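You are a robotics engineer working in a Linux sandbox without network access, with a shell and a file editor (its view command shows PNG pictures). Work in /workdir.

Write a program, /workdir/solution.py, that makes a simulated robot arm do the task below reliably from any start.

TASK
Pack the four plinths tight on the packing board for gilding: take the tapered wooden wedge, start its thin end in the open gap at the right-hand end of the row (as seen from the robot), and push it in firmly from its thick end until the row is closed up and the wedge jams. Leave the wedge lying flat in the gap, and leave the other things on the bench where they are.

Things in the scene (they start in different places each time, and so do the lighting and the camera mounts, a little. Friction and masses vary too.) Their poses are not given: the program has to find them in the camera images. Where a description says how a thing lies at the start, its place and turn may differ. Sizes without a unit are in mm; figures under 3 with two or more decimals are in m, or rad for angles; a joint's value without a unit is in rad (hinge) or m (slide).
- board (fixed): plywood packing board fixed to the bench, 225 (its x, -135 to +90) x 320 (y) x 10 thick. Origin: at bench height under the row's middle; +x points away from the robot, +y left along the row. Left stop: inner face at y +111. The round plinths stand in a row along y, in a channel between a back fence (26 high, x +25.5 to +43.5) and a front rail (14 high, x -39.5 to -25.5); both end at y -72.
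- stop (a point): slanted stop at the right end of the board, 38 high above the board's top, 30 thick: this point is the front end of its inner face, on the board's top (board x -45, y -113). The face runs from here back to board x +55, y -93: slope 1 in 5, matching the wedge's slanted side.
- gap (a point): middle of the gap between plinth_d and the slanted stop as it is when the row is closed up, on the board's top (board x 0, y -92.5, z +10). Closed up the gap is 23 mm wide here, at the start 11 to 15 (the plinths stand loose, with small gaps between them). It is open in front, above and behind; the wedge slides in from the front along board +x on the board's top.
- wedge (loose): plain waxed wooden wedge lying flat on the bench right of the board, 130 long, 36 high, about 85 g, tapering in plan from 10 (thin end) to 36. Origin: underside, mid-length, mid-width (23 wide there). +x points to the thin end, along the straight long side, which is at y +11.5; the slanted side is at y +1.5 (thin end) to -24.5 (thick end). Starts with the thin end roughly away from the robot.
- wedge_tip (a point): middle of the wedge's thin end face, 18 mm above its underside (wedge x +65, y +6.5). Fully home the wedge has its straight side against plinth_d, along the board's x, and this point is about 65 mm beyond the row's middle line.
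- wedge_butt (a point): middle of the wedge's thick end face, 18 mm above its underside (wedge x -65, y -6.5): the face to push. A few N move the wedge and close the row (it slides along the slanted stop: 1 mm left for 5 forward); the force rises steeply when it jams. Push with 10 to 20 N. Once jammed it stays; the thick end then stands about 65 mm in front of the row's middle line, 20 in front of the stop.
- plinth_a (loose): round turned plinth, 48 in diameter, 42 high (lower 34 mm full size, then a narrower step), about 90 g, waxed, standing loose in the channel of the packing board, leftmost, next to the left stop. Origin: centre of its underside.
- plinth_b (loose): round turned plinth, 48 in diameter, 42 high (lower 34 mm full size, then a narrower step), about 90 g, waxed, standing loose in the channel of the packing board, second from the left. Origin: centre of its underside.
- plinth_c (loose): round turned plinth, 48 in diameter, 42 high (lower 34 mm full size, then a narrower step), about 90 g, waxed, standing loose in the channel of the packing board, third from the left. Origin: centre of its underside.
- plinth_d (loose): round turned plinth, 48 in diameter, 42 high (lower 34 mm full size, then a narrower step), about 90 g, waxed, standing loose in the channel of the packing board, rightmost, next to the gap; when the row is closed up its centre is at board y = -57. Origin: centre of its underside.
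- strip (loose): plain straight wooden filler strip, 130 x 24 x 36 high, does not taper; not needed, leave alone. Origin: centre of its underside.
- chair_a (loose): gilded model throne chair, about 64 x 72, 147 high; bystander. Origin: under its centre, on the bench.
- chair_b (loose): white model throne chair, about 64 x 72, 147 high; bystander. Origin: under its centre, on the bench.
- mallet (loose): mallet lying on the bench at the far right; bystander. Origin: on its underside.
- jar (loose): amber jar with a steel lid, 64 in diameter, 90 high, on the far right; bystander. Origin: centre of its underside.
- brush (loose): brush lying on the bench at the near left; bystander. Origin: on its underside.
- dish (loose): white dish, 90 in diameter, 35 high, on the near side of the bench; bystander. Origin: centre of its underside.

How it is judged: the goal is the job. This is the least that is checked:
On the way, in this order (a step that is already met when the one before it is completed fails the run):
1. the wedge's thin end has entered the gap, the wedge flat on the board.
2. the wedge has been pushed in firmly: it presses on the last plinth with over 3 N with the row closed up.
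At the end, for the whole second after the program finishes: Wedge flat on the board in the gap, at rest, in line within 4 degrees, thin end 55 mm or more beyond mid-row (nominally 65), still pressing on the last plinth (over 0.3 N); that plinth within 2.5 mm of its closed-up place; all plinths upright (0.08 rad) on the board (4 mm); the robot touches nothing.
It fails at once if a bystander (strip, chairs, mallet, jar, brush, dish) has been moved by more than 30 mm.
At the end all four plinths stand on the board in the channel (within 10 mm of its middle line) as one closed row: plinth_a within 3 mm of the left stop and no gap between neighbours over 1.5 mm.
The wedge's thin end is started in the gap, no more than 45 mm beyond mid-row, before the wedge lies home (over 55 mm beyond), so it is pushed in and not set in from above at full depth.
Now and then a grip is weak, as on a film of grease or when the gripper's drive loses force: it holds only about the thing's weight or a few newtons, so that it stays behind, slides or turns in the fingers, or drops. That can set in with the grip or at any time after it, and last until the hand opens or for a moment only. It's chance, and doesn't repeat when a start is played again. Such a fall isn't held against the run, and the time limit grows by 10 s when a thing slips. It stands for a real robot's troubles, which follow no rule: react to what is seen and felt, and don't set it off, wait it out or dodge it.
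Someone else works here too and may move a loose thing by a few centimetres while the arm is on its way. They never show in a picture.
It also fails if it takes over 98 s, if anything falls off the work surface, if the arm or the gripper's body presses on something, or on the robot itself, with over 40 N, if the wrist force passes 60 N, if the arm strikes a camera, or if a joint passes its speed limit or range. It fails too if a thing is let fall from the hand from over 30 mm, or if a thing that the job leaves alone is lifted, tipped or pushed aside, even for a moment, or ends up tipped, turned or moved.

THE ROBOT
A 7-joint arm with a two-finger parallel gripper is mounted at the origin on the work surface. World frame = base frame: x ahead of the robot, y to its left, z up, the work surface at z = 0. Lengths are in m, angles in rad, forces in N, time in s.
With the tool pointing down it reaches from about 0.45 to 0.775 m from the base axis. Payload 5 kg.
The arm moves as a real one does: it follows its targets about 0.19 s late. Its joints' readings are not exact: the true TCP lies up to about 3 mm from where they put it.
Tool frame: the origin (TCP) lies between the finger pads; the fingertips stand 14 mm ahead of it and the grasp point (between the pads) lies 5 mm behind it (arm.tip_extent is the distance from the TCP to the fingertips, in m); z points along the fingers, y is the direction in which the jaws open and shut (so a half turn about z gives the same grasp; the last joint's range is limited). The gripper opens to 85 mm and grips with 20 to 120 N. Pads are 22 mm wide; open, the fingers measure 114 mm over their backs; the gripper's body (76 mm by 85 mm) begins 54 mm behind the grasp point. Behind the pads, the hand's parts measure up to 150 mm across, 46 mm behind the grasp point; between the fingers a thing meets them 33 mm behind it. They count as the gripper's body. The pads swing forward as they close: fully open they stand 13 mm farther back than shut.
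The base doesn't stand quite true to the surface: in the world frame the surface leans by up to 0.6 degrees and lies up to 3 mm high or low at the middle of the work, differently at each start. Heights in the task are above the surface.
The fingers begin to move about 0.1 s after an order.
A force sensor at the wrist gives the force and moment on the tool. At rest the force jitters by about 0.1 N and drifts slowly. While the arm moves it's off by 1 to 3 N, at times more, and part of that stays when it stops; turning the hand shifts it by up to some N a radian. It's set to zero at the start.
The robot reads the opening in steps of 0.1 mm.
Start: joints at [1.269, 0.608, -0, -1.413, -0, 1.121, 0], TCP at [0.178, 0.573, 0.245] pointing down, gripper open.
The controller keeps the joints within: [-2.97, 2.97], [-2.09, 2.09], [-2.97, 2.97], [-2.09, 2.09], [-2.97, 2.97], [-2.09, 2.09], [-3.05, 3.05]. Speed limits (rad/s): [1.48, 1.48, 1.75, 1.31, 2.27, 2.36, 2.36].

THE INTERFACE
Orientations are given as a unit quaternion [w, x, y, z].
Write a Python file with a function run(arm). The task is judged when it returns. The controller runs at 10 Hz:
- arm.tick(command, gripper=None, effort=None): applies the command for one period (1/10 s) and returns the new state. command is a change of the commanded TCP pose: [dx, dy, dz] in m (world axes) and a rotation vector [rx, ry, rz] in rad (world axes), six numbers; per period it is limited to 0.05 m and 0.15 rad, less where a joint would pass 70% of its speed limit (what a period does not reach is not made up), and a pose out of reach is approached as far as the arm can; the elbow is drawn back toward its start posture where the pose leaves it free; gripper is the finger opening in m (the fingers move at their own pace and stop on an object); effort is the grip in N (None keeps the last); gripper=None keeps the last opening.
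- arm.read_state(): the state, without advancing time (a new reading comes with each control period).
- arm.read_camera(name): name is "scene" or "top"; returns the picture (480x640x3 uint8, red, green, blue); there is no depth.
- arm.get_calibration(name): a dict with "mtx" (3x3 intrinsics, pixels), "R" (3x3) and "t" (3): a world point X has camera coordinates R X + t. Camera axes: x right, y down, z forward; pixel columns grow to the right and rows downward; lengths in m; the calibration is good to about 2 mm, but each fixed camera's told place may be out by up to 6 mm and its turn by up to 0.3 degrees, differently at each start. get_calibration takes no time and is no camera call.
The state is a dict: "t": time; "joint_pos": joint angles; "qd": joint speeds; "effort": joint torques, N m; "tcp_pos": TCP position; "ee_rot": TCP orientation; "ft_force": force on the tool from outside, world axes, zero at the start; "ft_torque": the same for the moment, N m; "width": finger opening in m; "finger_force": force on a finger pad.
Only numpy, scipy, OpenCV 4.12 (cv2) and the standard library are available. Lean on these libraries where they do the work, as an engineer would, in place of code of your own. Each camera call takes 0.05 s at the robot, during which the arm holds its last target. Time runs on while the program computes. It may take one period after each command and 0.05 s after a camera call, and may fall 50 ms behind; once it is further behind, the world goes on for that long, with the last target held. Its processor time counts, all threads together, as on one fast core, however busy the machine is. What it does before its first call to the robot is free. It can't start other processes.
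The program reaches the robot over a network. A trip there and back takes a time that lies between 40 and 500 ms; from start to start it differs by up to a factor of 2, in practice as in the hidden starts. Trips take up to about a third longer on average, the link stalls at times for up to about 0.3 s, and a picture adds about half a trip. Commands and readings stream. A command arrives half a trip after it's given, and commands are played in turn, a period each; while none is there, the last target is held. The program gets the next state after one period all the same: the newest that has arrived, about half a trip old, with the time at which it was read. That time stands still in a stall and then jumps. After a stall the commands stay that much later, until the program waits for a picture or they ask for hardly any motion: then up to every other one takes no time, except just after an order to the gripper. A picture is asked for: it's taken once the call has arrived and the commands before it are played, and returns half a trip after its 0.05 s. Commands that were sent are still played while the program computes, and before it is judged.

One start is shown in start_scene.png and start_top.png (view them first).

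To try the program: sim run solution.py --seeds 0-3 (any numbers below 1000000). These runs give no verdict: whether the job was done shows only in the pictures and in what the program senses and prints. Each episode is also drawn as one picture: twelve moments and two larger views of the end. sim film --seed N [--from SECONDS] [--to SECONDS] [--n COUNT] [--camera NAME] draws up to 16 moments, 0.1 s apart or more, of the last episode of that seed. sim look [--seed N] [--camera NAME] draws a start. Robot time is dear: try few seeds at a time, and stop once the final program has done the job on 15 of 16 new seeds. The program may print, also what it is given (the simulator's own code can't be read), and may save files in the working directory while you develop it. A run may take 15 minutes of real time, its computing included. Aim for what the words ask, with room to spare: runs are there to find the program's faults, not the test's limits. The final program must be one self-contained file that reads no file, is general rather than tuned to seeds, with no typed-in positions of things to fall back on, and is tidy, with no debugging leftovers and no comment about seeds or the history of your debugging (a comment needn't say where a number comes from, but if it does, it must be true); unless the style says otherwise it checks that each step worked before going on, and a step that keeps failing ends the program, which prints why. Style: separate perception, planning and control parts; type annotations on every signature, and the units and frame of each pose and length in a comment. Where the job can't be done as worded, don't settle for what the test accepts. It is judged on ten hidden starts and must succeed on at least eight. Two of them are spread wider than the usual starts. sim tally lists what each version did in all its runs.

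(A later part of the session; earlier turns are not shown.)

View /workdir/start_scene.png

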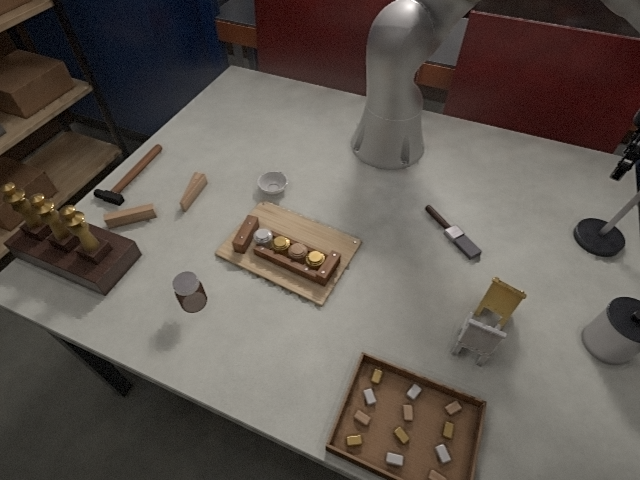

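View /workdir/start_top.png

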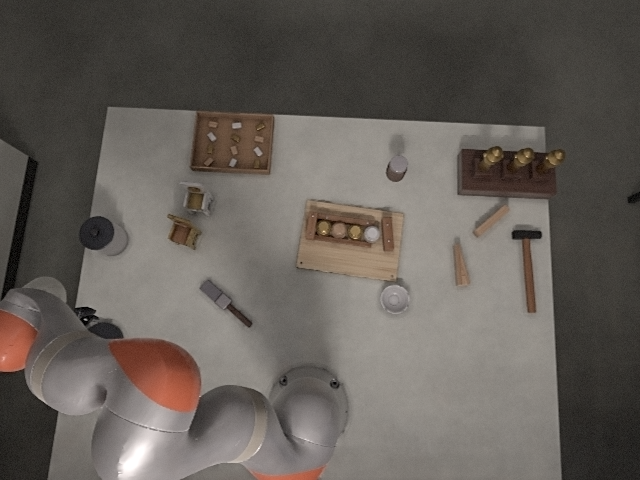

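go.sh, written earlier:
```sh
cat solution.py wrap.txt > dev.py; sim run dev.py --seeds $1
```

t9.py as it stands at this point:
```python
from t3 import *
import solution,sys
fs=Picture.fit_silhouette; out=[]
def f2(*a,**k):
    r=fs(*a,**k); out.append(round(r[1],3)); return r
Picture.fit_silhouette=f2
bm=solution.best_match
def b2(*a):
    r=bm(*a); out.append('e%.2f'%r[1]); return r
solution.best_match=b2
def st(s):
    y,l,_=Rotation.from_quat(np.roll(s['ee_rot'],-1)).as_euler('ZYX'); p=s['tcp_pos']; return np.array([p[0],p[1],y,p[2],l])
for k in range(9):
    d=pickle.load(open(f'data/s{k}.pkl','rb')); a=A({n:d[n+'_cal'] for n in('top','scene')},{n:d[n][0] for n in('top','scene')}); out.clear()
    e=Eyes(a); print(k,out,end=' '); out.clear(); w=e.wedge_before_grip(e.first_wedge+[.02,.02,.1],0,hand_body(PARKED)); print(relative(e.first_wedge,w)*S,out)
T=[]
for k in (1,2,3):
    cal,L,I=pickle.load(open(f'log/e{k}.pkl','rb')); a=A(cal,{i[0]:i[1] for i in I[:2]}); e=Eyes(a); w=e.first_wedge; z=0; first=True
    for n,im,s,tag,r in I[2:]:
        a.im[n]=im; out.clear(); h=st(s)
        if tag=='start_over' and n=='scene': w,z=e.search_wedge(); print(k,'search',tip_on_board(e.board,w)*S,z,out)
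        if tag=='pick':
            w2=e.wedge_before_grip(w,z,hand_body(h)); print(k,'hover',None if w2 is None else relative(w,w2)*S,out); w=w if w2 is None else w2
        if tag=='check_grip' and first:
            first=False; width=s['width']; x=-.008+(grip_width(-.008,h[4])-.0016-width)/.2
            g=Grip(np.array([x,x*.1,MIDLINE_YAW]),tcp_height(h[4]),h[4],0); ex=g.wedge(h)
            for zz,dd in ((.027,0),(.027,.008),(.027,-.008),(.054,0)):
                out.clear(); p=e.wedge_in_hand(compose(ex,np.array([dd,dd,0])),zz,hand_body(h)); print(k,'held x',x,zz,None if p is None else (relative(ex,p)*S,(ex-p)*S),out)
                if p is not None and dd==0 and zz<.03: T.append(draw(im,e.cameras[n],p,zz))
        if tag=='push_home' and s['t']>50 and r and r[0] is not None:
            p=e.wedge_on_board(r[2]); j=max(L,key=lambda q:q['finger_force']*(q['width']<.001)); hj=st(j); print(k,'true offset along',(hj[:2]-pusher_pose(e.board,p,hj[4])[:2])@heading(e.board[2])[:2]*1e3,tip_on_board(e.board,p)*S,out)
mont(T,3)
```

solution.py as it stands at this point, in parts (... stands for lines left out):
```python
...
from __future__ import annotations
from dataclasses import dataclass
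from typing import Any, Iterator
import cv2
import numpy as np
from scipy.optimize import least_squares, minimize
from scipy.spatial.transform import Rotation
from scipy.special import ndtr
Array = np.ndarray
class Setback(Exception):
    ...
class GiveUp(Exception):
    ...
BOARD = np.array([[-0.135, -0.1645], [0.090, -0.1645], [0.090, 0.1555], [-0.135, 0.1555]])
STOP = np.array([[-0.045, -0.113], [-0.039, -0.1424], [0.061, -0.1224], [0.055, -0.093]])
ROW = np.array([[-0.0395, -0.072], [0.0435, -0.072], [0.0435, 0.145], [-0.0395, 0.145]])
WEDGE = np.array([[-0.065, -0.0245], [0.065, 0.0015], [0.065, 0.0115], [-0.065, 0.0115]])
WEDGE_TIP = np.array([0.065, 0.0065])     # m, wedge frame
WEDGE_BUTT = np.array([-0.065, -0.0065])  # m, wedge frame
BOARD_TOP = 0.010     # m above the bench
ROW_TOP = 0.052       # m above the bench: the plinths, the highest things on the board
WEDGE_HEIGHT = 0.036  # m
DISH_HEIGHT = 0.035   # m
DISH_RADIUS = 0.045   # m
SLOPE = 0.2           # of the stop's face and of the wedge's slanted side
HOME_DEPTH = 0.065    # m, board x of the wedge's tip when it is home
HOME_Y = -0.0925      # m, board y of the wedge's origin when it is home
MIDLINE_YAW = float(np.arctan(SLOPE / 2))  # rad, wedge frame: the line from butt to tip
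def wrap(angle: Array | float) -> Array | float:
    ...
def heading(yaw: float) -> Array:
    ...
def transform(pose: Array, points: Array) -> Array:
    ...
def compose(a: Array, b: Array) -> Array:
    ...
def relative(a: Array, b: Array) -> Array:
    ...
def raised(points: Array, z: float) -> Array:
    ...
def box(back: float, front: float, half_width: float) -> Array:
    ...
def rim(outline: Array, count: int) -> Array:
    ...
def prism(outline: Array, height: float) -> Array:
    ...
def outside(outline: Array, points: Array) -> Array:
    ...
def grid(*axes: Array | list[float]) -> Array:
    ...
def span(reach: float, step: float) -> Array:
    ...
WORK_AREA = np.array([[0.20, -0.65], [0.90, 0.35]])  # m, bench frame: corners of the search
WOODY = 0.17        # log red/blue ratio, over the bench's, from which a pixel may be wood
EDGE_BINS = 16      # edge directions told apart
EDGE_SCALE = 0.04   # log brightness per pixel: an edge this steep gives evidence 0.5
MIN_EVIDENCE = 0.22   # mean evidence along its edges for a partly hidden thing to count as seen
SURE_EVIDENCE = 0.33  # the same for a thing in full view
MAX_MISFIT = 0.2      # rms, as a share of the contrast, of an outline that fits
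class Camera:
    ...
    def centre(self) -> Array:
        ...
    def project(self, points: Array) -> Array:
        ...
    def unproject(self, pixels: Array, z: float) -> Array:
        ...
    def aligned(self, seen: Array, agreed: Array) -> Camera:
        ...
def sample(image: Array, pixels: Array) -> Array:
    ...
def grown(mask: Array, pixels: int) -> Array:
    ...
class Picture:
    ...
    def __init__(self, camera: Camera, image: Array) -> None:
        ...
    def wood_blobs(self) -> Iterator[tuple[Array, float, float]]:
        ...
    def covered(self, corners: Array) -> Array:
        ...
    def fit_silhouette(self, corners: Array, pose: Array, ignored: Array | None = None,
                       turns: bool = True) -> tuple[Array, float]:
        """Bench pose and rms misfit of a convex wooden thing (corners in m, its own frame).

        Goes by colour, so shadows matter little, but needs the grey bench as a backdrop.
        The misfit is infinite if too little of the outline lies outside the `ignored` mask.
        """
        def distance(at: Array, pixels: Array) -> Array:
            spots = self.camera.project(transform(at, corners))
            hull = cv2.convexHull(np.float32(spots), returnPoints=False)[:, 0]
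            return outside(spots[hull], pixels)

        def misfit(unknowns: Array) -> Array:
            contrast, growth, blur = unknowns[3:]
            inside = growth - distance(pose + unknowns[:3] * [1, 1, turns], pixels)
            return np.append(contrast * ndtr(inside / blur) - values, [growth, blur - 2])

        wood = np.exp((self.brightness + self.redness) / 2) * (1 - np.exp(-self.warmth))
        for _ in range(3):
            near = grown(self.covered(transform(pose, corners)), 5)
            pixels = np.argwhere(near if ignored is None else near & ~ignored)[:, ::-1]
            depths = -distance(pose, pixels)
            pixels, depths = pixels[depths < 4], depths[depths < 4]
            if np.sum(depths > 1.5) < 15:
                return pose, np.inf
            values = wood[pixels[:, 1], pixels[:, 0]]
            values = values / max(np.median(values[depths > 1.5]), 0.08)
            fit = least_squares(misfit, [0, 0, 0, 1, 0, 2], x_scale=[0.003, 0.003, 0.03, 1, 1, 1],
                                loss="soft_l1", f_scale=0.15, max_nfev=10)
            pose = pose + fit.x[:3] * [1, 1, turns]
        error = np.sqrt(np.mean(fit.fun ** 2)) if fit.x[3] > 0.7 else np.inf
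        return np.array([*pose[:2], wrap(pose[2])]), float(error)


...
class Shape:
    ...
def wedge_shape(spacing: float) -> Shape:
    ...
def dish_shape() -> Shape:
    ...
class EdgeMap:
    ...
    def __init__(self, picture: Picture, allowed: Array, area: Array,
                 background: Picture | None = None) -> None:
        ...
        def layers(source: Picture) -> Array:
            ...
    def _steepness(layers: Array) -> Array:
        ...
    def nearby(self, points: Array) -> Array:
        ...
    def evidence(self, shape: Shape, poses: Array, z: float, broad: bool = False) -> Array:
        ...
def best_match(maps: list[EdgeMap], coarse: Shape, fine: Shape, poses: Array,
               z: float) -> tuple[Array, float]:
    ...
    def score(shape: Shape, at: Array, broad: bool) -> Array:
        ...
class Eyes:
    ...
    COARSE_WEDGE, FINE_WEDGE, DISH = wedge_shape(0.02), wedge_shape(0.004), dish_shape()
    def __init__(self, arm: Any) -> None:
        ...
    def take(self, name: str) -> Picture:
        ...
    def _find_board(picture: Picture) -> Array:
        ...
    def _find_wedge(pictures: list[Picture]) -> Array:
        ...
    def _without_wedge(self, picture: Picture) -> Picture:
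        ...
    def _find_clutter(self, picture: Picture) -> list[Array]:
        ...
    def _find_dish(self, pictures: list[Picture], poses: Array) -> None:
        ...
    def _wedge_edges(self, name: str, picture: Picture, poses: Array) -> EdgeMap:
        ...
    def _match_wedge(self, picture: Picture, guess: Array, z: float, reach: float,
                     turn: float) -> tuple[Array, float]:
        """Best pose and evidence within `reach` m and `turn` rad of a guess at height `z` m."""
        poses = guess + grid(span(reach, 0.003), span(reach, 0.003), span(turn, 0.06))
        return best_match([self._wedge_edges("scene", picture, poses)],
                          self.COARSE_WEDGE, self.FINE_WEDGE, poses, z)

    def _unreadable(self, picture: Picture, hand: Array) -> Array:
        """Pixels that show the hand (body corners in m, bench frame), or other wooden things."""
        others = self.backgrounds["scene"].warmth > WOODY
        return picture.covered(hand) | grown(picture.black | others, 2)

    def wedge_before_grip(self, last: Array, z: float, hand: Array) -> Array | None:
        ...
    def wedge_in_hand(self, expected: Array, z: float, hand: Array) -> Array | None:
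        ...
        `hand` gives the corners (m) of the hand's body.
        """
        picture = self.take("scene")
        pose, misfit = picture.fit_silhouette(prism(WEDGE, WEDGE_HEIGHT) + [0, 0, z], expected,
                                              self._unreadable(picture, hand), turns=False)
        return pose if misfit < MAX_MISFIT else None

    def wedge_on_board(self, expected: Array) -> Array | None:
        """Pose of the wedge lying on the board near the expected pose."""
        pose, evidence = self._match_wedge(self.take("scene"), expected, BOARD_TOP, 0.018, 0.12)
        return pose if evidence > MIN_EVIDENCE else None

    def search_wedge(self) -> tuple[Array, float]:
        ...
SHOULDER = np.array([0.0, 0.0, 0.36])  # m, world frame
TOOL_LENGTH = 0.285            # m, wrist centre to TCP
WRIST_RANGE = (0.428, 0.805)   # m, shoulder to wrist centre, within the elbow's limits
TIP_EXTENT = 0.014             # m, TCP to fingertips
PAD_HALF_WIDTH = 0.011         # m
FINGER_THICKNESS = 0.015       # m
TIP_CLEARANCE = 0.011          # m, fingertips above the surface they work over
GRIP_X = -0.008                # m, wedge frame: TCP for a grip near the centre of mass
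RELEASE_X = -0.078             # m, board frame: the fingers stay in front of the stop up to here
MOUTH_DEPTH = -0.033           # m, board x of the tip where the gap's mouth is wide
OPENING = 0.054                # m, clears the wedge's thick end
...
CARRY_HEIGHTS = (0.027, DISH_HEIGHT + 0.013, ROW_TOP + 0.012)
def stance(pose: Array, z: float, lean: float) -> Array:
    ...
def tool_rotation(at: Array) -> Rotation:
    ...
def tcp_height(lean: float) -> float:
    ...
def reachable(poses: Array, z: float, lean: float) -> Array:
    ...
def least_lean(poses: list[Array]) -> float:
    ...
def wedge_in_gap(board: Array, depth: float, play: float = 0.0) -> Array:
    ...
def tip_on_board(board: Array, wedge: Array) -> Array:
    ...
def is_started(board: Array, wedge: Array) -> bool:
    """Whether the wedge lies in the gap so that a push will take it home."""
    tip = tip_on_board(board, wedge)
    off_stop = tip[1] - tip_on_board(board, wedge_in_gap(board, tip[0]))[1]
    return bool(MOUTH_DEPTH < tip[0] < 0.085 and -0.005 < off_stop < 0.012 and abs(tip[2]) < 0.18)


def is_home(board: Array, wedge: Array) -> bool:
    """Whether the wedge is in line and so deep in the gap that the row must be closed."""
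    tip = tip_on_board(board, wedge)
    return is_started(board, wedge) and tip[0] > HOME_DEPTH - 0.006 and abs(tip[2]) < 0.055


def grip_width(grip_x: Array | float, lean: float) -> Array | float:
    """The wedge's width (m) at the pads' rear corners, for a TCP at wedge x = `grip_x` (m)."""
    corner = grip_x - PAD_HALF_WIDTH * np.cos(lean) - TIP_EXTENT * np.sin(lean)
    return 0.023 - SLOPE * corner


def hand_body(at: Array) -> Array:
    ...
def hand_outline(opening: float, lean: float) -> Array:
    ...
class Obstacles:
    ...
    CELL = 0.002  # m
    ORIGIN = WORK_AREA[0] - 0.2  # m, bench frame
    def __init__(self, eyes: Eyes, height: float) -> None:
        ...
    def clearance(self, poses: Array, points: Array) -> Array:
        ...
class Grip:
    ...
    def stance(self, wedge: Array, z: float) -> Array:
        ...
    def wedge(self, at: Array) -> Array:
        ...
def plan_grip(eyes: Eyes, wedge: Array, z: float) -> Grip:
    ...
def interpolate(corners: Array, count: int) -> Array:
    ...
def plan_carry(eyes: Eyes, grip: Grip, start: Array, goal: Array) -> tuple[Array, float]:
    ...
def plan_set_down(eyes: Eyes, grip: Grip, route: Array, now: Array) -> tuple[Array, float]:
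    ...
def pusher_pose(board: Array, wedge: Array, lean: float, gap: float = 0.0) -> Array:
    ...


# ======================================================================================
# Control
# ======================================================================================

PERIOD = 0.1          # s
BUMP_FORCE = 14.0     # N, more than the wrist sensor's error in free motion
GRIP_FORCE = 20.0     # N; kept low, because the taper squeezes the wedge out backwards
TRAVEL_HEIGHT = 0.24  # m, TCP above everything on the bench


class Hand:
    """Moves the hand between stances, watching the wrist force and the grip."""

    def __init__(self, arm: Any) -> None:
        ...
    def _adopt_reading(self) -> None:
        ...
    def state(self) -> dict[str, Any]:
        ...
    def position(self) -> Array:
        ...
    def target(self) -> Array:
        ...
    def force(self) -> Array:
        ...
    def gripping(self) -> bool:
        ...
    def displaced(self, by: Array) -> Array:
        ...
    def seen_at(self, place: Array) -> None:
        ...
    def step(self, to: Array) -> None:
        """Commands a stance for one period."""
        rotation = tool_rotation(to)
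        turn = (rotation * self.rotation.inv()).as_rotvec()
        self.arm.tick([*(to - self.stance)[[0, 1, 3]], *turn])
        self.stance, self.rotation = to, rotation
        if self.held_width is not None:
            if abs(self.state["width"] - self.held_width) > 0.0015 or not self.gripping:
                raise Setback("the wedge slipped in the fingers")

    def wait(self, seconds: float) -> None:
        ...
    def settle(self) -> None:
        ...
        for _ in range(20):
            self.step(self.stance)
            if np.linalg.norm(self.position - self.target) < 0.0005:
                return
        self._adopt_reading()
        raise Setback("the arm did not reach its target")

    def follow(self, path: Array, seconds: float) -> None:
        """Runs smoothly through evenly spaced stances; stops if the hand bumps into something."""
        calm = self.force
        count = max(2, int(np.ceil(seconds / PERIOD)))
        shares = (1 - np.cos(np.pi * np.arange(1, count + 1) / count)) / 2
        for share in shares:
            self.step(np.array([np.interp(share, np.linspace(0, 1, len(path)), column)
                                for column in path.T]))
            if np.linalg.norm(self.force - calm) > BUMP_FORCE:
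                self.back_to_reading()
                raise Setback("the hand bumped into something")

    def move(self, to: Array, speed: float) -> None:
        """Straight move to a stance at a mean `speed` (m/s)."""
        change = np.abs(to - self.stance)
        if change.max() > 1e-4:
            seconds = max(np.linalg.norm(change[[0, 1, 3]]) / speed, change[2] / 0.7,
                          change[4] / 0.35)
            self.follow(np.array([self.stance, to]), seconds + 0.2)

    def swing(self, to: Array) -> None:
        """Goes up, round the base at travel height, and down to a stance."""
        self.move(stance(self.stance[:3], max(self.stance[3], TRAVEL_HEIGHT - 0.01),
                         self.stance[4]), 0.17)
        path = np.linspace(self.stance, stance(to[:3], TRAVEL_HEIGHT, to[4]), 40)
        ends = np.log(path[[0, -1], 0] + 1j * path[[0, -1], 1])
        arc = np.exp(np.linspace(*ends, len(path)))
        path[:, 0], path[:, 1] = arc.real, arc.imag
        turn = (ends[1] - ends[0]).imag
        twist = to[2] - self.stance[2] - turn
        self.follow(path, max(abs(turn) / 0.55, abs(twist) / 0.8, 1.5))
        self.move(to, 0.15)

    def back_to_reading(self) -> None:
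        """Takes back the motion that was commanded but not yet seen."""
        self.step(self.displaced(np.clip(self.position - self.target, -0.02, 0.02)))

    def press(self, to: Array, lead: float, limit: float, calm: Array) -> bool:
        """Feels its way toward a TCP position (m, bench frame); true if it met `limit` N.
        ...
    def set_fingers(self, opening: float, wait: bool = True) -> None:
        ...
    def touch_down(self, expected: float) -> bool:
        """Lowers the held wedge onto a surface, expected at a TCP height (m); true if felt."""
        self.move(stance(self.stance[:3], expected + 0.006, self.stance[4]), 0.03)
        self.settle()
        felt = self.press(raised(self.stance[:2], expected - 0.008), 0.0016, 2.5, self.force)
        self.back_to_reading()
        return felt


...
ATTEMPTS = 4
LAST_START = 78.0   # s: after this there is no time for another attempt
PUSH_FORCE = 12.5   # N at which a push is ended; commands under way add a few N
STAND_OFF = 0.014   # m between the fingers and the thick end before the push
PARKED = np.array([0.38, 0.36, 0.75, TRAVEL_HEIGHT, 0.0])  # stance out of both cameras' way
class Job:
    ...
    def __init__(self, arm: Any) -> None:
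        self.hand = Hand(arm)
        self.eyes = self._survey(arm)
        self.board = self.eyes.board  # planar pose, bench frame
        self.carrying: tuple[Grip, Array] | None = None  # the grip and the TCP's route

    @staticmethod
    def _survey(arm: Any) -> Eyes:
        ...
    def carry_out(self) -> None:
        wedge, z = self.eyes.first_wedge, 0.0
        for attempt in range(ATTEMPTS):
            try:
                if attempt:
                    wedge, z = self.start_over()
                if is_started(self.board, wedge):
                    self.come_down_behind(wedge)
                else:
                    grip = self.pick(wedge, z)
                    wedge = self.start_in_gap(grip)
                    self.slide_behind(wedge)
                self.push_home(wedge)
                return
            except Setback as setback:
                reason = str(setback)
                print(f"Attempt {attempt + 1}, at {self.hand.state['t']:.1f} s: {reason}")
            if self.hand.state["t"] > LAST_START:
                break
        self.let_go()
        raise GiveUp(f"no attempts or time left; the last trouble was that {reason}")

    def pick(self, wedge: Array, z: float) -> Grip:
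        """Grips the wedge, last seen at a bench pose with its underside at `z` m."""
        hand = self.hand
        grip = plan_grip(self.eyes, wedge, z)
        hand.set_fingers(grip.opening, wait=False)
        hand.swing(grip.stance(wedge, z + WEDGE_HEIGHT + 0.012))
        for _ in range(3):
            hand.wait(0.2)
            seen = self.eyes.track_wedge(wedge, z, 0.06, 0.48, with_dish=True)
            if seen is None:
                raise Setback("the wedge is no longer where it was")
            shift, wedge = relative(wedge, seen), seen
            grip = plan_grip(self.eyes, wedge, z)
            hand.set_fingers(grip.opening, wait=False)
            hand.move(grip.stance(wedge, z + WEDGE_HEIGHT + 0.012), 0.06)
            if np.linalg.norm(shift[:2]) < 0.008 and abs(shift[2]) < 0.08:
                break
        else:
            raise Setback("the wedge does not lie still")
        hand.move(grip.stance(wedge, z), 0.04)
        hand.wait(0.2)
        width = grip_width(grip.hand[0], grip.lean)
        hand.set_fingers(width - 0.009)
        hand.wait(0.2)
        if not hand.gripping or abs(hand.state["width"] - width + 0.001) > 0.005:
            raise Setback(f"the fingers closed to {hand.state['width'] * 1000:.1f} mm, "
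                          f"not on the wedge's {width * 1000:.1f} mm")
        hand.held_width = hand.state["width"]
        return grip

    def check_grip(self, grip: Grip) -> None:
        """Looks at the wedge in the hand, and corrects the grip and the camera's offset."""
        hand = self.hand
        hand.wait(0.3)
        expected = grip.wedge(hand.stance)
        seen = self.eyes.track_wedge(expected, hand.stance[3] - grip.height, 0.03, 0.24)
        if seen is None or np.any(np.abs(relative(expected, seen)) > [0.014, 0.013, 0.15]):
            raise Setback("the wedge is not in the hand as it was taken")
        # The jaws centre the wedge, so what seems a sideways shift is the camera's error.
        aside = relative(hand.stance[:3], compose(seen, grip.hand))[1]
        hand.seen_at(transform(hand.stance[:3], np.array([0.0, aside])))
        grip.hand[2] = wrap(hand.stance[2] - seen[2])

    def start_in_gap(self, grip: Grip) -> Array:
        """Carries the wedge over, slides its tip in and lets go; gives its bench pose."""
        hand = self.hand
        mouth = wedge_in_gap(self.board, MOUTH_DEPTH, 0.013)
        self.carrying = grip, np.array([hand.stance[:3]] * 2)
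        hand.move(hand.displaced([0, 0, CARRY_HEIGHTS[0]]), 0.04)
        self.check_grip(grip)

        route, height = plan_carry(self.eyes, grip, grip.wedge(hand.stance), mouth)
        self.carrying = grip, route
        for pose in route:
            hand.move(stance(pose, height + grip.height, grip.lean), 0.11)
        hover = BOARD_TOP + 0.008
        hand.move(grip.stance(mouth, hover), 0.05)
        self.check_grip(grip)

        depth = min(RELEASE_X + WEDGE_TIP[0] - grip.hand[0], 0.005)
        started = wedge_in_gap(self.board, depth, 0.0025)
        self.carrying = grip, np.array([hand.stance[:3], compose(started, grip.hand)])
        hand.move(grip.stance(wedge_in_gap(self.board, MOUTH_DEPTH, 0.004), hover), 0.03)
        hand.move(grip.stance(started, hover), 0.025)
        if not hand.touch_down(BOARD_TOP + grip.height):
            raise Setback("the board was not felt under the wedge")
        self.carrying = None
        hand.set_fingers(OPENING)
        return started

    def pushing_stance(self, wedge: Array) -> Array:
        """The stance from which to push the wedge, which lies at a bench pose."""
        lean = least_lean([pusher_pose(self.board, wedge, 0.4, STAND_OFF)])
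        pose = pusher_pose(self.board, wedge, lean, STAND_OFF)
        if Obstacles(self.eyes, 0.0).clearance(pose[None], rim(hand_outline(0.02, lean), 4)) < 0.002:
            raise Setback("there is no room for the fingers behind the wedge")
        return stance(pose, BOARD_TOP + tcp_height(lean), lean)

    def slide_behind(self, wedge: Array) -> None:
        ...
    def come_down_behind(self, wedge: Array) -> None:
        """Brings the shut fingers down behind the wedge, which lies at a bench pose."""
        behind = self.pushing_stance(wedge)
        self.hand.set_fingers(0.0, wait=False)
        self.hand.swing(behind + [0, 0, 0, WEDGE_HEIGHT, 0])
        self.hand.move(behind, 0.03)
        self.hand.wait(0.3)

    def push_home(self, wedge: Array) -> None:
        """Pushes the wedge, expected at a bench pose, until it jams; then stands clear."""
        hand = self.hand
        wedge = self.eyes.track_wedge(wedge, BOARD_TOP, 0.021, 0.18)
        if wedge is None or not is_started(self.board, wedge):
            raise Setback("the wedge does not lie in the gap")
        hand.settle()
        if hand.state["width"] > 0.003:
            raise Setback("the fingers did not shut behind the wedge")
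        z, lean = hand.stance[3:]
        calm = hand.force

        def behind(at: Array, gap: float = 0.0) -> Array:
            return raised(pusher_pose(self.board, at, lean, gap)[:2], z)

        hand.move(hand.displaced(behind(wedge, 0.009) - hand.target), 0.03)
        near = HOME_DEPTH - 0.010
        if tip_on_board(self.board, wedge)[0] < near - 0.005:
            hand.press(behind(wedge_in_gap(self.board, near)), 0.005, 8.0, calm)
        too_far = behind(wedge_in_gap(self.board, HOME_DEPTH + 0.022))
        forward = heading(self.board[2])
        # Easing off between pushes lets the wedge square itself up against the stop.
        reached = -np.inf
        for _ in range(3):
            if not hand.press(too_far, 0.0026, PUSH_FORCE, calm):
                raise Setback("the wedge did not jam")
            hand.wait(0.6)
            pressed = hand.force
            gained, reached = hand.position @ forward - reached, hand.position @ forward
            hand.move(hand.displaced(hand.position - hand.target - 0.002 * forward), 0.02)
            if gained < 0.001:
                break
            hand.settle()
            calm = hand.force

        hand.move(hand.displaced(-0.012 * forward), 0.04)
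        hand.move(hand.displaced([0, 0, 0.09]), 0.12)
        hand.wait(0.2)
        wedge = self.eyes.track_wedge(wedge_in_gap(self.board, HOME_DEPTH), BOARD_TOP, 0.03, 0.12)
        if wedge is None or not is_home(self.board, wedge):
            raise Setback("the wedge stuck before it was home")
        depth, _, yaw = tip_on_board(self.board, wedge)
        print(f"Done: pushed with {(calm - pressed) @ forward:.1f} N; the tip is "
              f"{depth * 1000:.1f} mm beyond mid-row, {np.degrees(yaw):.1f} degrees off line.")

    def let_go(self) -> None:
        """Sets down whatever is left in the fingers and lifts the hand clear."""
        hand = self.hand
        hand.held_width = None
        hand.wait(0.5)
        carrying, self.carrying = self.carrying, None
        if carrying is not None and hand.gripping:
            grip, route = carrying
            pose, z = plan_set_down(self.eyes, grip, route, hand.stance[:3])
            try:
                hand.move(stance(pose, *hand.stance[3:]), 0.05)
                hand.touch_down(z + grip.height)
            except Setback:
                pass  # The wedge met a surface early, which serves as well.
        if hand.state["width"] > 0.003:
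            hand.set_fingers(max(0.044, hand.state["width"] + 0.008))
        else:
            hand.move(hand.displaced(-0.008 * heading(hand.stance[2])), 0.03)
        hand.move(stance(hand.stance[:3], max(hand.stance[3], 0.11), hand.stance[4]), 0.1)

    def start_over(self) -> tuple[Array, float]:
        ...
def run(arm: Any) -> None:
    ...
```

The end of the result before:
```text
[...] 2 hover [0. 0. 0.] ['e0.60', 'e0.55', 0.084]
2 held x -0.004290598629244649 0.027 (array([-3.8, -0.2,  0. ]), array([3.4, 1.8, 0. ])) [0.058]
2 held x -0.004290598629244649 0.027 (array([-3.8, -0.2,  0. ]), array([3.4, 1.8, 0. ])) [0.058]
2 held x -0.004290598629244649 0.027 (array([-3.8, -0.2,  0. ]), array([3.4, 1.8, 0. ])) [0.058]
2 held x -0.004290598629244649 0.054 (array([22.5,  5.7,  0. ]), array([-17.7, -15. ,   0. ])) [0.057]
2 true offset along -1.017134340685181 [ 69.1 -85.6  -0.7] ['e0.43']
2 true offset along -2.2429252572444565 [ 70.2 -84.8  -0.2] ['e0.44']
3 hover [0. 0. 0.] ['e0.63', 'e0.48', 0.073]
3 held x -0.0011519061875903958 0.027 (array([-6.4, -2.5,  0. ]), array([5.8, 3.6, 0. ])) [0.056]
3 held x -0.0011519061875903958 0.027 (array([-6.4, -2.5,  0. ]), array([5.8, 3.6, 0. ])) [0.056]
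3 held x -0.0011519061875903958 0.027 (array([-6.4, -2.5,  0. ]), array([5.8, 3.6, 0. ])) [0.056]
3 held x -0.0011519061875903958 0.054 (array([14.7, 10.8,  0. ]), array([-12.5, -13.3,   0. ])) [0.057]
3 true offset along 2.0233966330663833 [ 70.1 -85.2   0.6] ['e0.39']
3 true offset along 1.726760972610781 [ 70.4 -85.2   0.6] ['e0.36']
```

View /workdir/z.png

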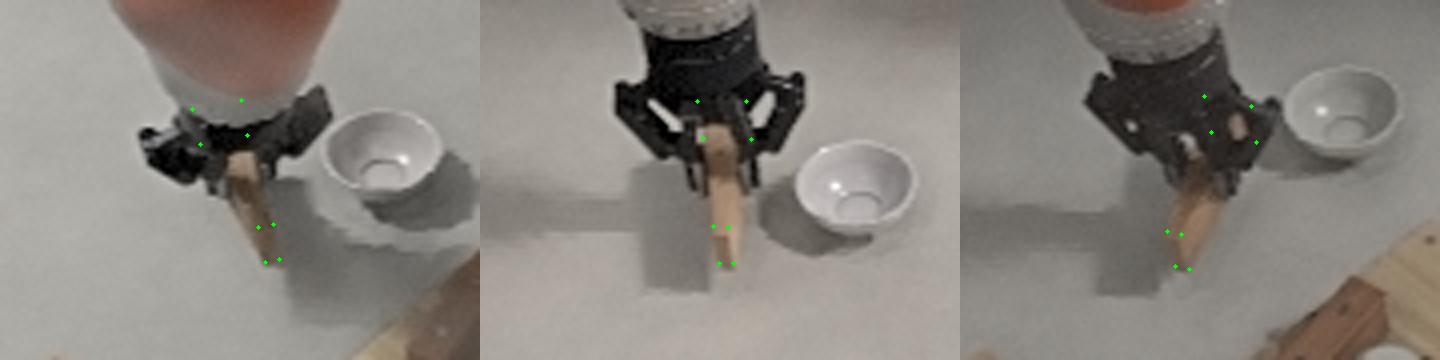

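```bash
cd /workdir; sed -i "s/tag=='start_over' and/tag=='let_go' and/; /^for k in range(9)/,+2d" t9.py; cp solution.py keep.py
for v in "0" "0.25"; do sed "s|(self.brightness + self.redness) / 2|(self.brightness + self.redness) * $v|" keep.py > solution.py; echo == $v; python3 t9.py | awk '!s[$0]++' | grep -v true; done; cp keep.py solution.py
```

```text
== 0
1 hover [-17.6  -2.7   1.7] ['e0.55', 'e0.41', 0.081]
1 held x -0.0004420907612581182 0.027 (array([-0.7,  3.1,  0. ]), array([ 2.6, -1.7,  0. ])) [0.054]
1 held x -0.0004420907612581182 0.054 (array([24.4,  1.8,  0. ]), array([-16.2, -18.4,   0. ])) [0.056]
1 search [-29.  -85.4   9.3] 0.01 ['e0.48', 'e0.51']
1 hover [0. 0. 0.] ['e0.55', 'e0.29', inf, 'e0.28']
1 hover [0. 0. 0.] ['e0.58', 'e0.26', inf, 'e0.21']
1 hover [0. 0. 0.] ['e0.48', 'e0.36', 0.126, 'e0.36']
1 search [-29.4 -85.1   9.6] 0.01 ['e0.47', 'e0.50']
1 hover [0. 0. 0.] ['e0.54', 'e0.29', inf, 'e0.26']
1 hover [0. 0. 0.] ['e0.59', 'e0.26', inf, 'e0.21']
1 hover [0. 0. 0.] ['e0.51', 'e0.37', 0.124, 'e0.37']
1 search [-28.9 -85.4   9.3] 0.01 ['e0.47', 'e0.50']
1 hover [0. 0. 0.] ['e0.54', 'e0.29', inf, 'e0.27']
1 hover [0. 0. 0.] ['e0.54', 'e0.25', inf, 'e0.21']
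1 hover [0. 0. 0.] ['e0.51', 'e0.36', 0.126, 'e0.36']
2 hover [-31.1  -2.2  -0.1] ['e0.59', 'e0.55', 0.127]
2 hover [0. 0. 0.] ['e0.60', 'e0.55', 0.104]
2 held x -0.004290598629244649 0.027 (array([-3.8, -0.5,  0. ]), array([3.2, 2.2, 0. ])) [0.081]
2 held x -0.004290598629244649 0.027 (array([-3.8, -0.5,  0. ]), array([3.2, 2.2, 0. ])) [0.08]
2 held x -0.004290598629244649 0.054 (array([22.6,  5.3,  0. ]), array([-18. , -14.7,   0. ])) [0.079]
2 search [ 68.2 -85.3  -0.5] 0.01 ['e0.43', 'e0.45']
2 search [ 69.2 -84.6  -0.1] 0.01 ['e0.44', 'e0.47']
3 hover [0. 0. 0.] ['e0.62', 'e0.48', 0.078]
3 held x -0.0011519061875903958 0.027 (array([-6.5, -2.8,  0. ]), array([5.9, 4. , 0. ])) [0.06]
3 held x -0.0011519061875903958 0.054 (array([14.6, 10.4,  0. ]), array([-12.4, -12.9,   0. ])) [0.06]
3 search [ 69.2 -85.5  -0.5] 0.01 ['e0.32', 'e0.41']
3 search [ 69.9 -84.9   0. ] 0.01 ['e0.32', 'e0.41']
== 0.25
1 hover [-18.4  -2.4   1.6] ['e0.55', 'e0.41', 0.076]
1 held x -0.0004420907612581182 0.027 (array([-0.7,  2.8,  0. ]), array([ 2.4, -1.5,  0. ])) [0.05]
1 held x -0.0004420907612581182 0.054 (array([24.4,  1.5,  0. ]), array([-16.4, -18.1,   0. ])) [0.051]
1 search [-28.9 -84.7   9.4] 0.01 ['e0.48', 'e0.51']
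1 hover [0. 0. 0.] ['e0.55', 'e0.29', inf, 'e0.28']
1 hover [0. 0. 0.] ['e0.58', 'e0.26', inf, 'e0.21']
1 hover [0. 0. 0.] ['e0.48', 'e0.36', 0.113, 'e0.36']
1 search [-29.4 -84.6   9.6] 0.01 ['e0.47', 'e0.50']
1 hover [0. 0. 0.] ['e0.54', 'e0.29', inf, 'e0.26']
1 hover [0. 0. 0.] ['e0.59', 'e0.26', inf, 'e0.21']
1 hover [0. 0. 0.] ['e0.51', 'e0.37', 0.107, 'e0.37']
1 search [-28.9 -84.9   9.3] 0.01 ['e0.47', 'e0.50']
1 hover [0. 0. 0.] ['e0.54', 'e0.29', inf, 'e0.27']
1 hover [0. 0. 0.] ['e0.54', 'e0.25', inf, 'e0.21']
1 hover [0. 0. 0.] ['e0.51', 'e0.36', 0.097, 'e0.36']
2 hover [-30.7  -2.   -0.1] ['e0.58', 'e0.55', 0.108]
2 hover [0. 0. 0.] ['e0.60', 'e0.55', 0.093]
2 held x -0.004290598629244649 0.027 (array([-3.8, -0.3,  0. ]), array([3.3, 2. , 0. ])) [0.066]
2 held x -0.004290598629244649 0.054 (array([22.5,  5.5,  0. ]), array([-17.8, -14.8,   0. ])) [0.065]
2 search [ 67.7 -85.7  -0.6] 0.01 ['e0.43', 'e0.45']
2 search [ 69.4 -84.7   0. ] 0.01 ['e0.44', 'e0.47']
3 hover [0. 0. 0.] ['e0.64', 'e0.48', 0.073]
3 held x -0.0011519061875903958 0.027 (array([-6.5, -2.6,  0. ]), array([5.9, 3.8, 0. ])) [0.056]
3 held x -0.0011519061875903958 0.054 (array([14.6, 10.6,  0. ]), array([-12.4, -13.1,   0. ])) [0.057]
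3 search [ 69.2 -85.6  -0.5] 0.01 ['e0.32', 'e0.41']
3 search [ 69.9 -85.1   0.1] 0.01 ['e0.32', 'e0.41']
```

```bash
cd /workdir; cat > ed.py <<'E'
s=open('solution.py').read()
def rep(a,b):
    global s
    assert s.count(a)==1,(s.count(a),a); s=s.replace(a,b)
def between(a,b,new):
    global s
    i=s.index(a); j=s.index(b,i); s=s[:i]+new+s[j:]
def save(): open('solution.py','w').write(s)
E
python3 - <<'E'
exec(open('ed.py').read())
between("    def _unreadable(","    def wedge_on_board",'''    def wedge_before_grip(self, last: Array, z: float) -> Array | None:
        """The wedge's pose: `last` (underside at `z` m), unless it has been moved since.

        Looks at the dish again as well.
        """
        picture = self.take("scene")
        if self.dish is not None:
            nearby = grid(span(0.06, 0.004), span(0.06, 0.004), [0.0])
            self._find_dish([picture], raised(self.dish, 0.0) + nearby)
        pose, evidence = self._match_wedge(picture, last, z, 0.06, 0.48)
        if np.all(np.abs(relative(last, pose)) < [0.006, 0.005, 0.05]):
            return last
        # Wood on wood, under the hand's shadow, needs stronger proof of a move.
        _, unmoved = self._match_wedge(picture, last, z, 0.003, 0.0)
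        if evidence > max(SURE_EVIDENCE, unmoved * (1.5 if z else 1.0) - 0.01):
            return pose
        return last if unmoved > MIN_EVIDENCE / 2 else None

    def wedge_in_hand(self, expected: Array, z: float, hand: Array) -> Array | None:
        """Pose of the wedge held over the bench with its yaw as expected, underside at `z` m.

        `hand` gives the corners (m) of the hand's body. With the thick end hidden, the pose
        is good sideways only. None if the wedge is missing, or hangs lower than it should.
        """
        picture = self.take("scene")
        other_wood = self.backgrounds["scene"].warmth > WOODY
        ignored = picture.covered(hand) | grown(picture.black | other_wood, 2)
        pose, misfit = picture.fit_silhouette(prism(WEDGE, WEDGE_HEIGHT) + [0, 0, z], expected,
                                              ignored, turns=False)
        # Something lower than it is taken to be seems nearer to the camera.
        ranges = np.linalg.norm([expected[:2], pose[:2]] - picture.camera.centre[:2], axis=1)
        in_place = ranges[0] - ranges[1] < 0.013 and abs(relative(expected, pose)[1]) < 0.014
        return pose if misfit < MAX_MISFIT and in_place else None

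''')
rep('''    """The wedge's width (m) at the pads' rear corners, for a TCP at wedge x = `grip_x` (m)."""''','''    """The wedge's width (m) at the pads' rear corners, for a TCP at wedge x = `grip_x` (m)."""''')
rep("BUMP_FORCE = 14.0     # N, more than the wrist sensor's error in free motion\n","BUMP_FORCE = 15.0     # N, more than the wrist sensor's error in free motion\nPAD_GIVE = 0.0015     # m by which the opening reads less than the width of what is gripped\n")
rep('''    def follow(self, path: Array, seconds: float) -> None:
        """Runs smoothly through evenly spaced stances; stops if the hand bumps into something."""
        calm = self.force
''','''    def follow(self, path: Array, seconds: float, limit: float) -> None:
        """Runs smoothly through evenly spaced stances; stops if the force changes by `limit` N."""
        calm = self.force
''')
rep("if np.linalg.norm(self.force - calm) > BUMP_FORCE:","if np.linalg.norm(self.force - calm) > limit:")
rep('''    def move(self, to: Array, speed: float) -> None:
        """Straight move to a stance at a mean `speed` (m/s)."""''','''    def move(self, to: Array, speed: float, limit: float = BUMP_FORCE) -> None:
        """Straight move to a stance at a mean `speed` (m/s), up to a force change of `limit` N."""''')
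rep("seconds + 0.2)","seconds + 0.2, limit)")
rep("max(abs(turn) / 0.55, abs(twist) / 0.8, 1.5))","max(abs(turn) / 0.58, abs(twist) / 0.9, 1.5), 2 * BUMP_FORCE)")
rep('''            if abs(self.state["width"] - self.held_width) > 0.0015 or not self.gripping:
                raise Setback("the wedge slipped in the fingers")
''','''            if abs(self.state["width"] - self.held_width) > 0.0012:
                raise Setback("the wedge slipped in the fingers")
            if self.state["finger_force"] < GRIP_FORCE / 2:
                raise Setback("the grip went slack")
''')
rep('''    def back_to_reading(''','''    def withdraw(self, direction: Array, distance: float) -> None:
        """Leaves a contact along a unit vector, to `distance` m from the measured position."""
        back = (self.position - self.target) @ direction + distance
        self.move(self.displaced(back * direction), 0.04, np.inf)

    def back_to_reading(''')
rep("expected + 0.006, self","expected + 0.005, self")
rep("expected - 0.008), 0.0016","expected - 0.009), 0.0018")
between("        hand.swing(grip.stance(wedge, z + WEDGE","    def pushing_stance",'''        above = z + WEDGE_HEIGHT + 0.012
        hand.swing(grip.stance(wedge, above))
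        for _ in range(3):
            hand.wait(0.2)
            last, wedge = wedge, self.eyes.wedge_before_grip(wedge, z)
            if wedge is None:
                raise Setback("the wedge is no longer where it was")
            grip = plan_grip(self.eyes, wedge, z)
            hand.set_fingers(grip.opening, wait=False)
            hand.move(grip.stance(wedge, above), 0.06)
            if np.all(np.abs(relative(last, wedge)) < [0.01, 0.008, 0.1]):
                break
        else:
            raise Setback("the wedge does not lie still")
        hand.move(grip.stance(wedge, z), 0.045)
        hand.wait(0.2)
        planned = grip_width(grip.hand[0], grip.lean) - PAD_GIVE
        hand.set_fingers(planned - 0.008)
        hand.wait(0.2)
        width = hand.state["width"]
        if not hand.gripping or abs(width - planned) > 0.004:
            raise Setback(f"the fingers closed to {width * 1000:.1f} mm, "
                          f"not to the wedge's {planned * 1000:.1f} mm")
        # On a taper, the opening tells where along the wedge the fingers are.
        grip.hand[:2] += (planned - width) / SLOPE * np.array([1, SLOPE / 2])
        hand.held_width = width
        return grip

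    def lift(self, grip: Grip, z: float) -> None:
        """Lifts the wedge off its surface, `z` m above the bench, and looks that it came along."""
        hand = self.hand
        self.carrying = grip, np.array([hand.stance[:3]] * 2)
        hand.move(grip.stance(grip.wedge(hand.stance), CARRY_HEIGHTS[0]), 0.04)
        hand.wait(0.3)
        expected = grip.wedge(hand.stance)
        if z or outside(BOARD, tip_on_board(self.board, expected)[:2]) < 0.01:
            return  # No outline shows against the board; setting it down will tell.
        seen = self.eyes.wedge_in_hand(expected, CARRY_HEIGHTS[0], hand_body(hand.stance))
        if seen is None:
            raise Setback("the wedge did not come up level with the hand")
        # The jaws centre the wedge, so what seems a sideways shift is the cameras' error.
        aside = relative(hand.stance[:3], compose(seen, grip.hand))[1]
        hand.seen_at(transform(hand.stance[:3], np.array([0.0, aside])))

    def start_in_gap(self, grip: Grip) -> Array:
        """Carries the wedge over, slides its tip in and lets go; gives its bench pose."""
        hand = self.hand
        mouth = wedge_in_gap(self.board, MOUTH_DEPTH, 0.012)
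        route, height = plan_carry(self.eyes, grip, grip.wedge(hand.stance), mouth)
        self.carrying = grip, route
        for pose in route:
            hand.move(stance(pose, height + grip.height, grip.lean), 0.11)

        depth = min(RELEASE_X + WEDGE_TIP[0] - grip.hand[0], 0.005)
        started = wedge_in_gap(self.board, max(depth, MOUTH_DEPTH + 0.008), 0.0035)
        self.carrying = grip, np.array([route[-1], compose(started, grip.hand)])
        hand.move(grip.stance(mouth, BOARD_TOP + 0.009), 0.05)
        hand.move(grip.stance(started, BOARD_TOP + 0.007), 0.025)
        if not hand.touch_down(BOARD_TOP + grip.height):
            raise Setback("the board was not felt under the wedge")
        self.carrying = None
        hand.set_fingers(OPENING)
        return started

''')
rep('''                    wedge = self.start_in_gap(grip)''','''                    self.lift(grip, z)
                    wedge = self.start_in_gap(grip)''')
rep('''                if is_started(self.board, wedge):
                    self.come''','''                if self.push_force and is_home(self.board, wedge):
                    return self.report(wedge)
                if is_started(self.board, wedge):
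                    self.come''')
rep('''                self.push_home(wedge)
                return
''','''                self.push_home(wedge)
                return self.report(self.check_home())
''')
rep('''  # the grip and the TCP's route
''','''  # the grip and the TCP's route
        self.push_force = 0.0  # N, of the last push that jammed the wedge
''')
between("    def push_home(","    def let_go",'''    def push_home(self, wedge: Array) -> None:
        """Pushes the wedge, which should lie at a bench pose, until it jams; stands clear."""
        hand = self.hand
        seen = self.eyes.wedge_on_board(wedge)
        if seen is None or not is_started(self.board, seen):
            raise Setback("the wedge does not lie in the gap")
        hand.settle()
        if hand.state["width"] > 0.003:
            raise Setback("the fingers did not shut behind the wedge")
        z, lean = hand.stance[3:]
        forward = heading(self.board[2])
        calm = hand.force

        def behind(at: Array, gap: float = 0.0) -> Array:
            return raised(pusher_pose(self.board, at, lean, gap)[:2], z)

        near = HOME_DEPTH - 0.007
        if tip_on_board(self.board, wedge)[0] < near - 0.015:
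            hand.move(hand.displaced(behind(wedge, -0.004) - hand.target), 0.025)
            hand.press(behind(wedge_in_gap(self.board, near)), 0.005, 8.0, calm)
        too_far = behind(wedge_in_gap(self.board, HOME_DEPTH + 0.024))
        # Easing off between pushes lets the wedge square itself up against the stop.
        reached = -np.inf
        for _ in range(3):
            if not hand.press(too_far, 0.0028, PUSH_FORCE, calm):
                raise Setback("the wedge did not jam")
            hand.wait(0.6)
            self.push_force = (calm - hand.force) @ forward
            before, reached = reached, hand.position @ forward
            if reached - before < 0.0012:
                break
            hand.withdraw(-forward, 0.002)
            hand.settle()
            calm = hand.force
        hand.withdraw(-forward, 0.014)
        hand.wait(0.4)
        hand.move(hand.displaced([0, 0, 0.1]), 0.12, 2 * BUMP_FORCE)

    def check_home(self) -> Array:
        """The wedge's bench pose, if it is seen to be home."""
        self.hand.wait(0.2)
        wedge = self.eyes.wedge_on_board(wedge_in_gap(self.board, HOME_DEPTH))
        if wedge is None or not is_home(self.board, wedge):
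            raise Setback("the wedge is not seen to be home")
        return wedge

    def report(self, wedge: Array) -> None:
        """Prints the outcome for the wedge at a bench pose."""
        depth, _, yaw = tip_on_board(self.board, wedge)
        print(f"Done: pushed with {self.push_force:.1f} N; the tip is {depth * 1000:.1f} mm "
              f"beyond mid-row and {np.degrees(yaw):.1f} degrees off line.")

''')
rep("            hand.move(hand.displaced(-0.008 * heading(hand.stance[2])), 0.03)\n","            hand.withdraw(-heading(hand.stance[2]), 0.008)\n        hand.wait(0.3)\n")
rep("tip[0] > HOME_DEPTH - 0.006","tip[0] > HOME_DEPTH - 0.004")
rep("MOUTH_DEPTH < tip[0] < 0.085 and -0.005 < off_stop < 0.012 and abs(tip[2]) < 0.18","MOUTH_DEPTH < tip[0] < 0.085 and -0.006 < off_stop < 0.013 and abs(tip[2]) < 0.18")
save()
w=open('wrap.txt').read()
w=w.replace("check_grip","lift").replace("push_home let_go","push_home check_home let_go")
i=w.index("    tw=Eyes"); j=w.index("    try: _run")
w=w[:i]+'''    def spy(name):
        tw=getattr(Eyes,name)
        def t2(self,guess,*a):
            ev.clear(); r=tw(self,guess,*a); I[-1][4]=(r,a[0] if a else .01,guess)
            print('      saw',ev,None if r is None else ((relative(guess,r)*[1e3,1e3,57.3]).round(1),(tip_on_board(self.board,r)*[1e3,1e3,57.3]).round(1))); return r
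        setattr(Eyes,name,t2)
    for n in ('wedge_before_grip','wedge_in_hand','wedge_on_board'): spy(n)
    sw=Eyes.search_wedge
    def s2(self):
        ev.clear(); r=sw(self); I[-1][4]=(r[0],r[1],r[0]); print('      search',ev,(tip_on_board(self.board,r[0])*[1e3,1e3,57.3]).round(1),r[1]); return r
    Eyes.search_wedge=s2
'''+w[j:]
open('wrap.txt','w').write(w)
E
sh go.sh 12; sh go.sh 20; sh go.sh 21
```

```text
seed 12: ran (71.65 s, 4.28 s of it while the program computed)
  peaks (forces smoothed over 0.04 s; joint_speed as a share of its limit): {'wrist_N': 15.63, 'joint_speed': 0.45}
  printed:
      1.6 pick
          saw [0.55, 0.33, 0.31] (array([-13.1,  -1.9,   0.6]), array([  47.7, -266.6,   57. ]))
          saw [0.56, 0.4, 0.37] (array([12.8,  1.1, -1.5]), array([  55.3, -256.1,   55.5]))
          saw [0.55, 0.34, 0.33] (array([-12.7,  -0.7,   0.6]), array([  48. , -266.6,   56.1]))
    Attempt 1, at 11.1 s: the wedge does not lie still
     11.1 start_over
     11.1 let_go
          search [0.56, 0.47] [  54.7 -256.    56. ] 0.0
     18.5 pick
          saw [0.57, 0.33] (array([0., 0., 0.]), array([  54.7, -256. ,   56. ]))
          grip [0.0016 0.0002 0.0997] lean 0.38 w 24.3 exp 25.8 board [ 0.475 -0.007 -0.195]
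     25.7 lift
          saw [] (array([4. , 8.3, 0. ]), array([  45.6, -256.5,   56. ]))
          offset [ 6. -5.]
     27.4 start_in_gap
    Attempt 2, at 35.8 s: the arm did not reach its target
     35.8 start_over
     35.8 let_go
          search [0.42, 0.47] [ -8.4 -97.8  -0.1] 0.01
     46.8 come_down_behind
     51.9 push_home
          saw [0.46] (array([ 2.2,  0.9, -0. ]), array([ -6.2, -96.9,  -0.1]))
     69.5 check_home
          saw [0.46] (array([ 3.1,  1. , -0.5]), array([ 68.2, -85.6,  -0.5]))
    Done: pushed with 15.0 N; the tip is 68.2 mm beyond mid-row and -0.5 degrees off line.
    log 4
seed 12 drawn, picture: /workdir/pics/film_14_12.png
1 run
seed 20: ran (58.33 s, 2.35 s of it while the program computed)
  peaks (forces smoothed over 0.04 s; joint_speed as a share of its limit): {'wrist_N': 20.21, 'joint_speed': 0.5}; upsets: ['wedge was moved 26 mm at 4.5 s']
  printed:
      1.2 pick
          saw [0.56, 0.67, 0.67] (array([-25.6,   5.6,  -0.3]), array([ -99.8, -489.2,  -25. ]))
          saw [0.56, 0.66] (array([0., 0., 0.]), array([ -99.8, -489.2,  -25. ]))
          grip [-0.0106 -0.0011  0.0997] lean 0.08 w 26.0 exp 27.5 board [0.558 0.134 0.011]
     11.1 lift
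          saw [] (array([-3.3, -0.8,  0. ]), array([-100.6, -489.4,  -25. ]))
          offset [0.1 0.4]
     12.8 start_in_gap
    Attempt 1, at 22.2 s: the arm did not reach its target
     22.2 start_over
     22.2 let_go
          search [0.43, 0.48] [ -5.5 -99.2   0.8] 0.01
     33.3 come_down_behind
     38.0 push_home
          saw [0.62] (array([-0.2, -0.3,  0.2]), array([ -5.7, -99.3,   0.9]))
     56.1 check_home
          saw [0.52] (array([ 2.5,  0.6, -0.1]), array([ 67.5, -85.4,  -0.1]))
    Done: pushed with 17.5 N; the tip is 67.5 mm beyond mid-row and -0.1 degrees off line.
    log 5
seed 20 drawn, picture: /workdir/pics/film_15_20.png
1 run
seed 21: ran (4.79 s, 0.24 s of it while the program computed)
  peaks (forces smoothed over 0.04 s; joint_speed as a share of its limit): {'wrist_N': 0.02, 'joint_speed': 0.0}
  printed:
    Stopped: the board is not in view.
    log 6
1 run
```

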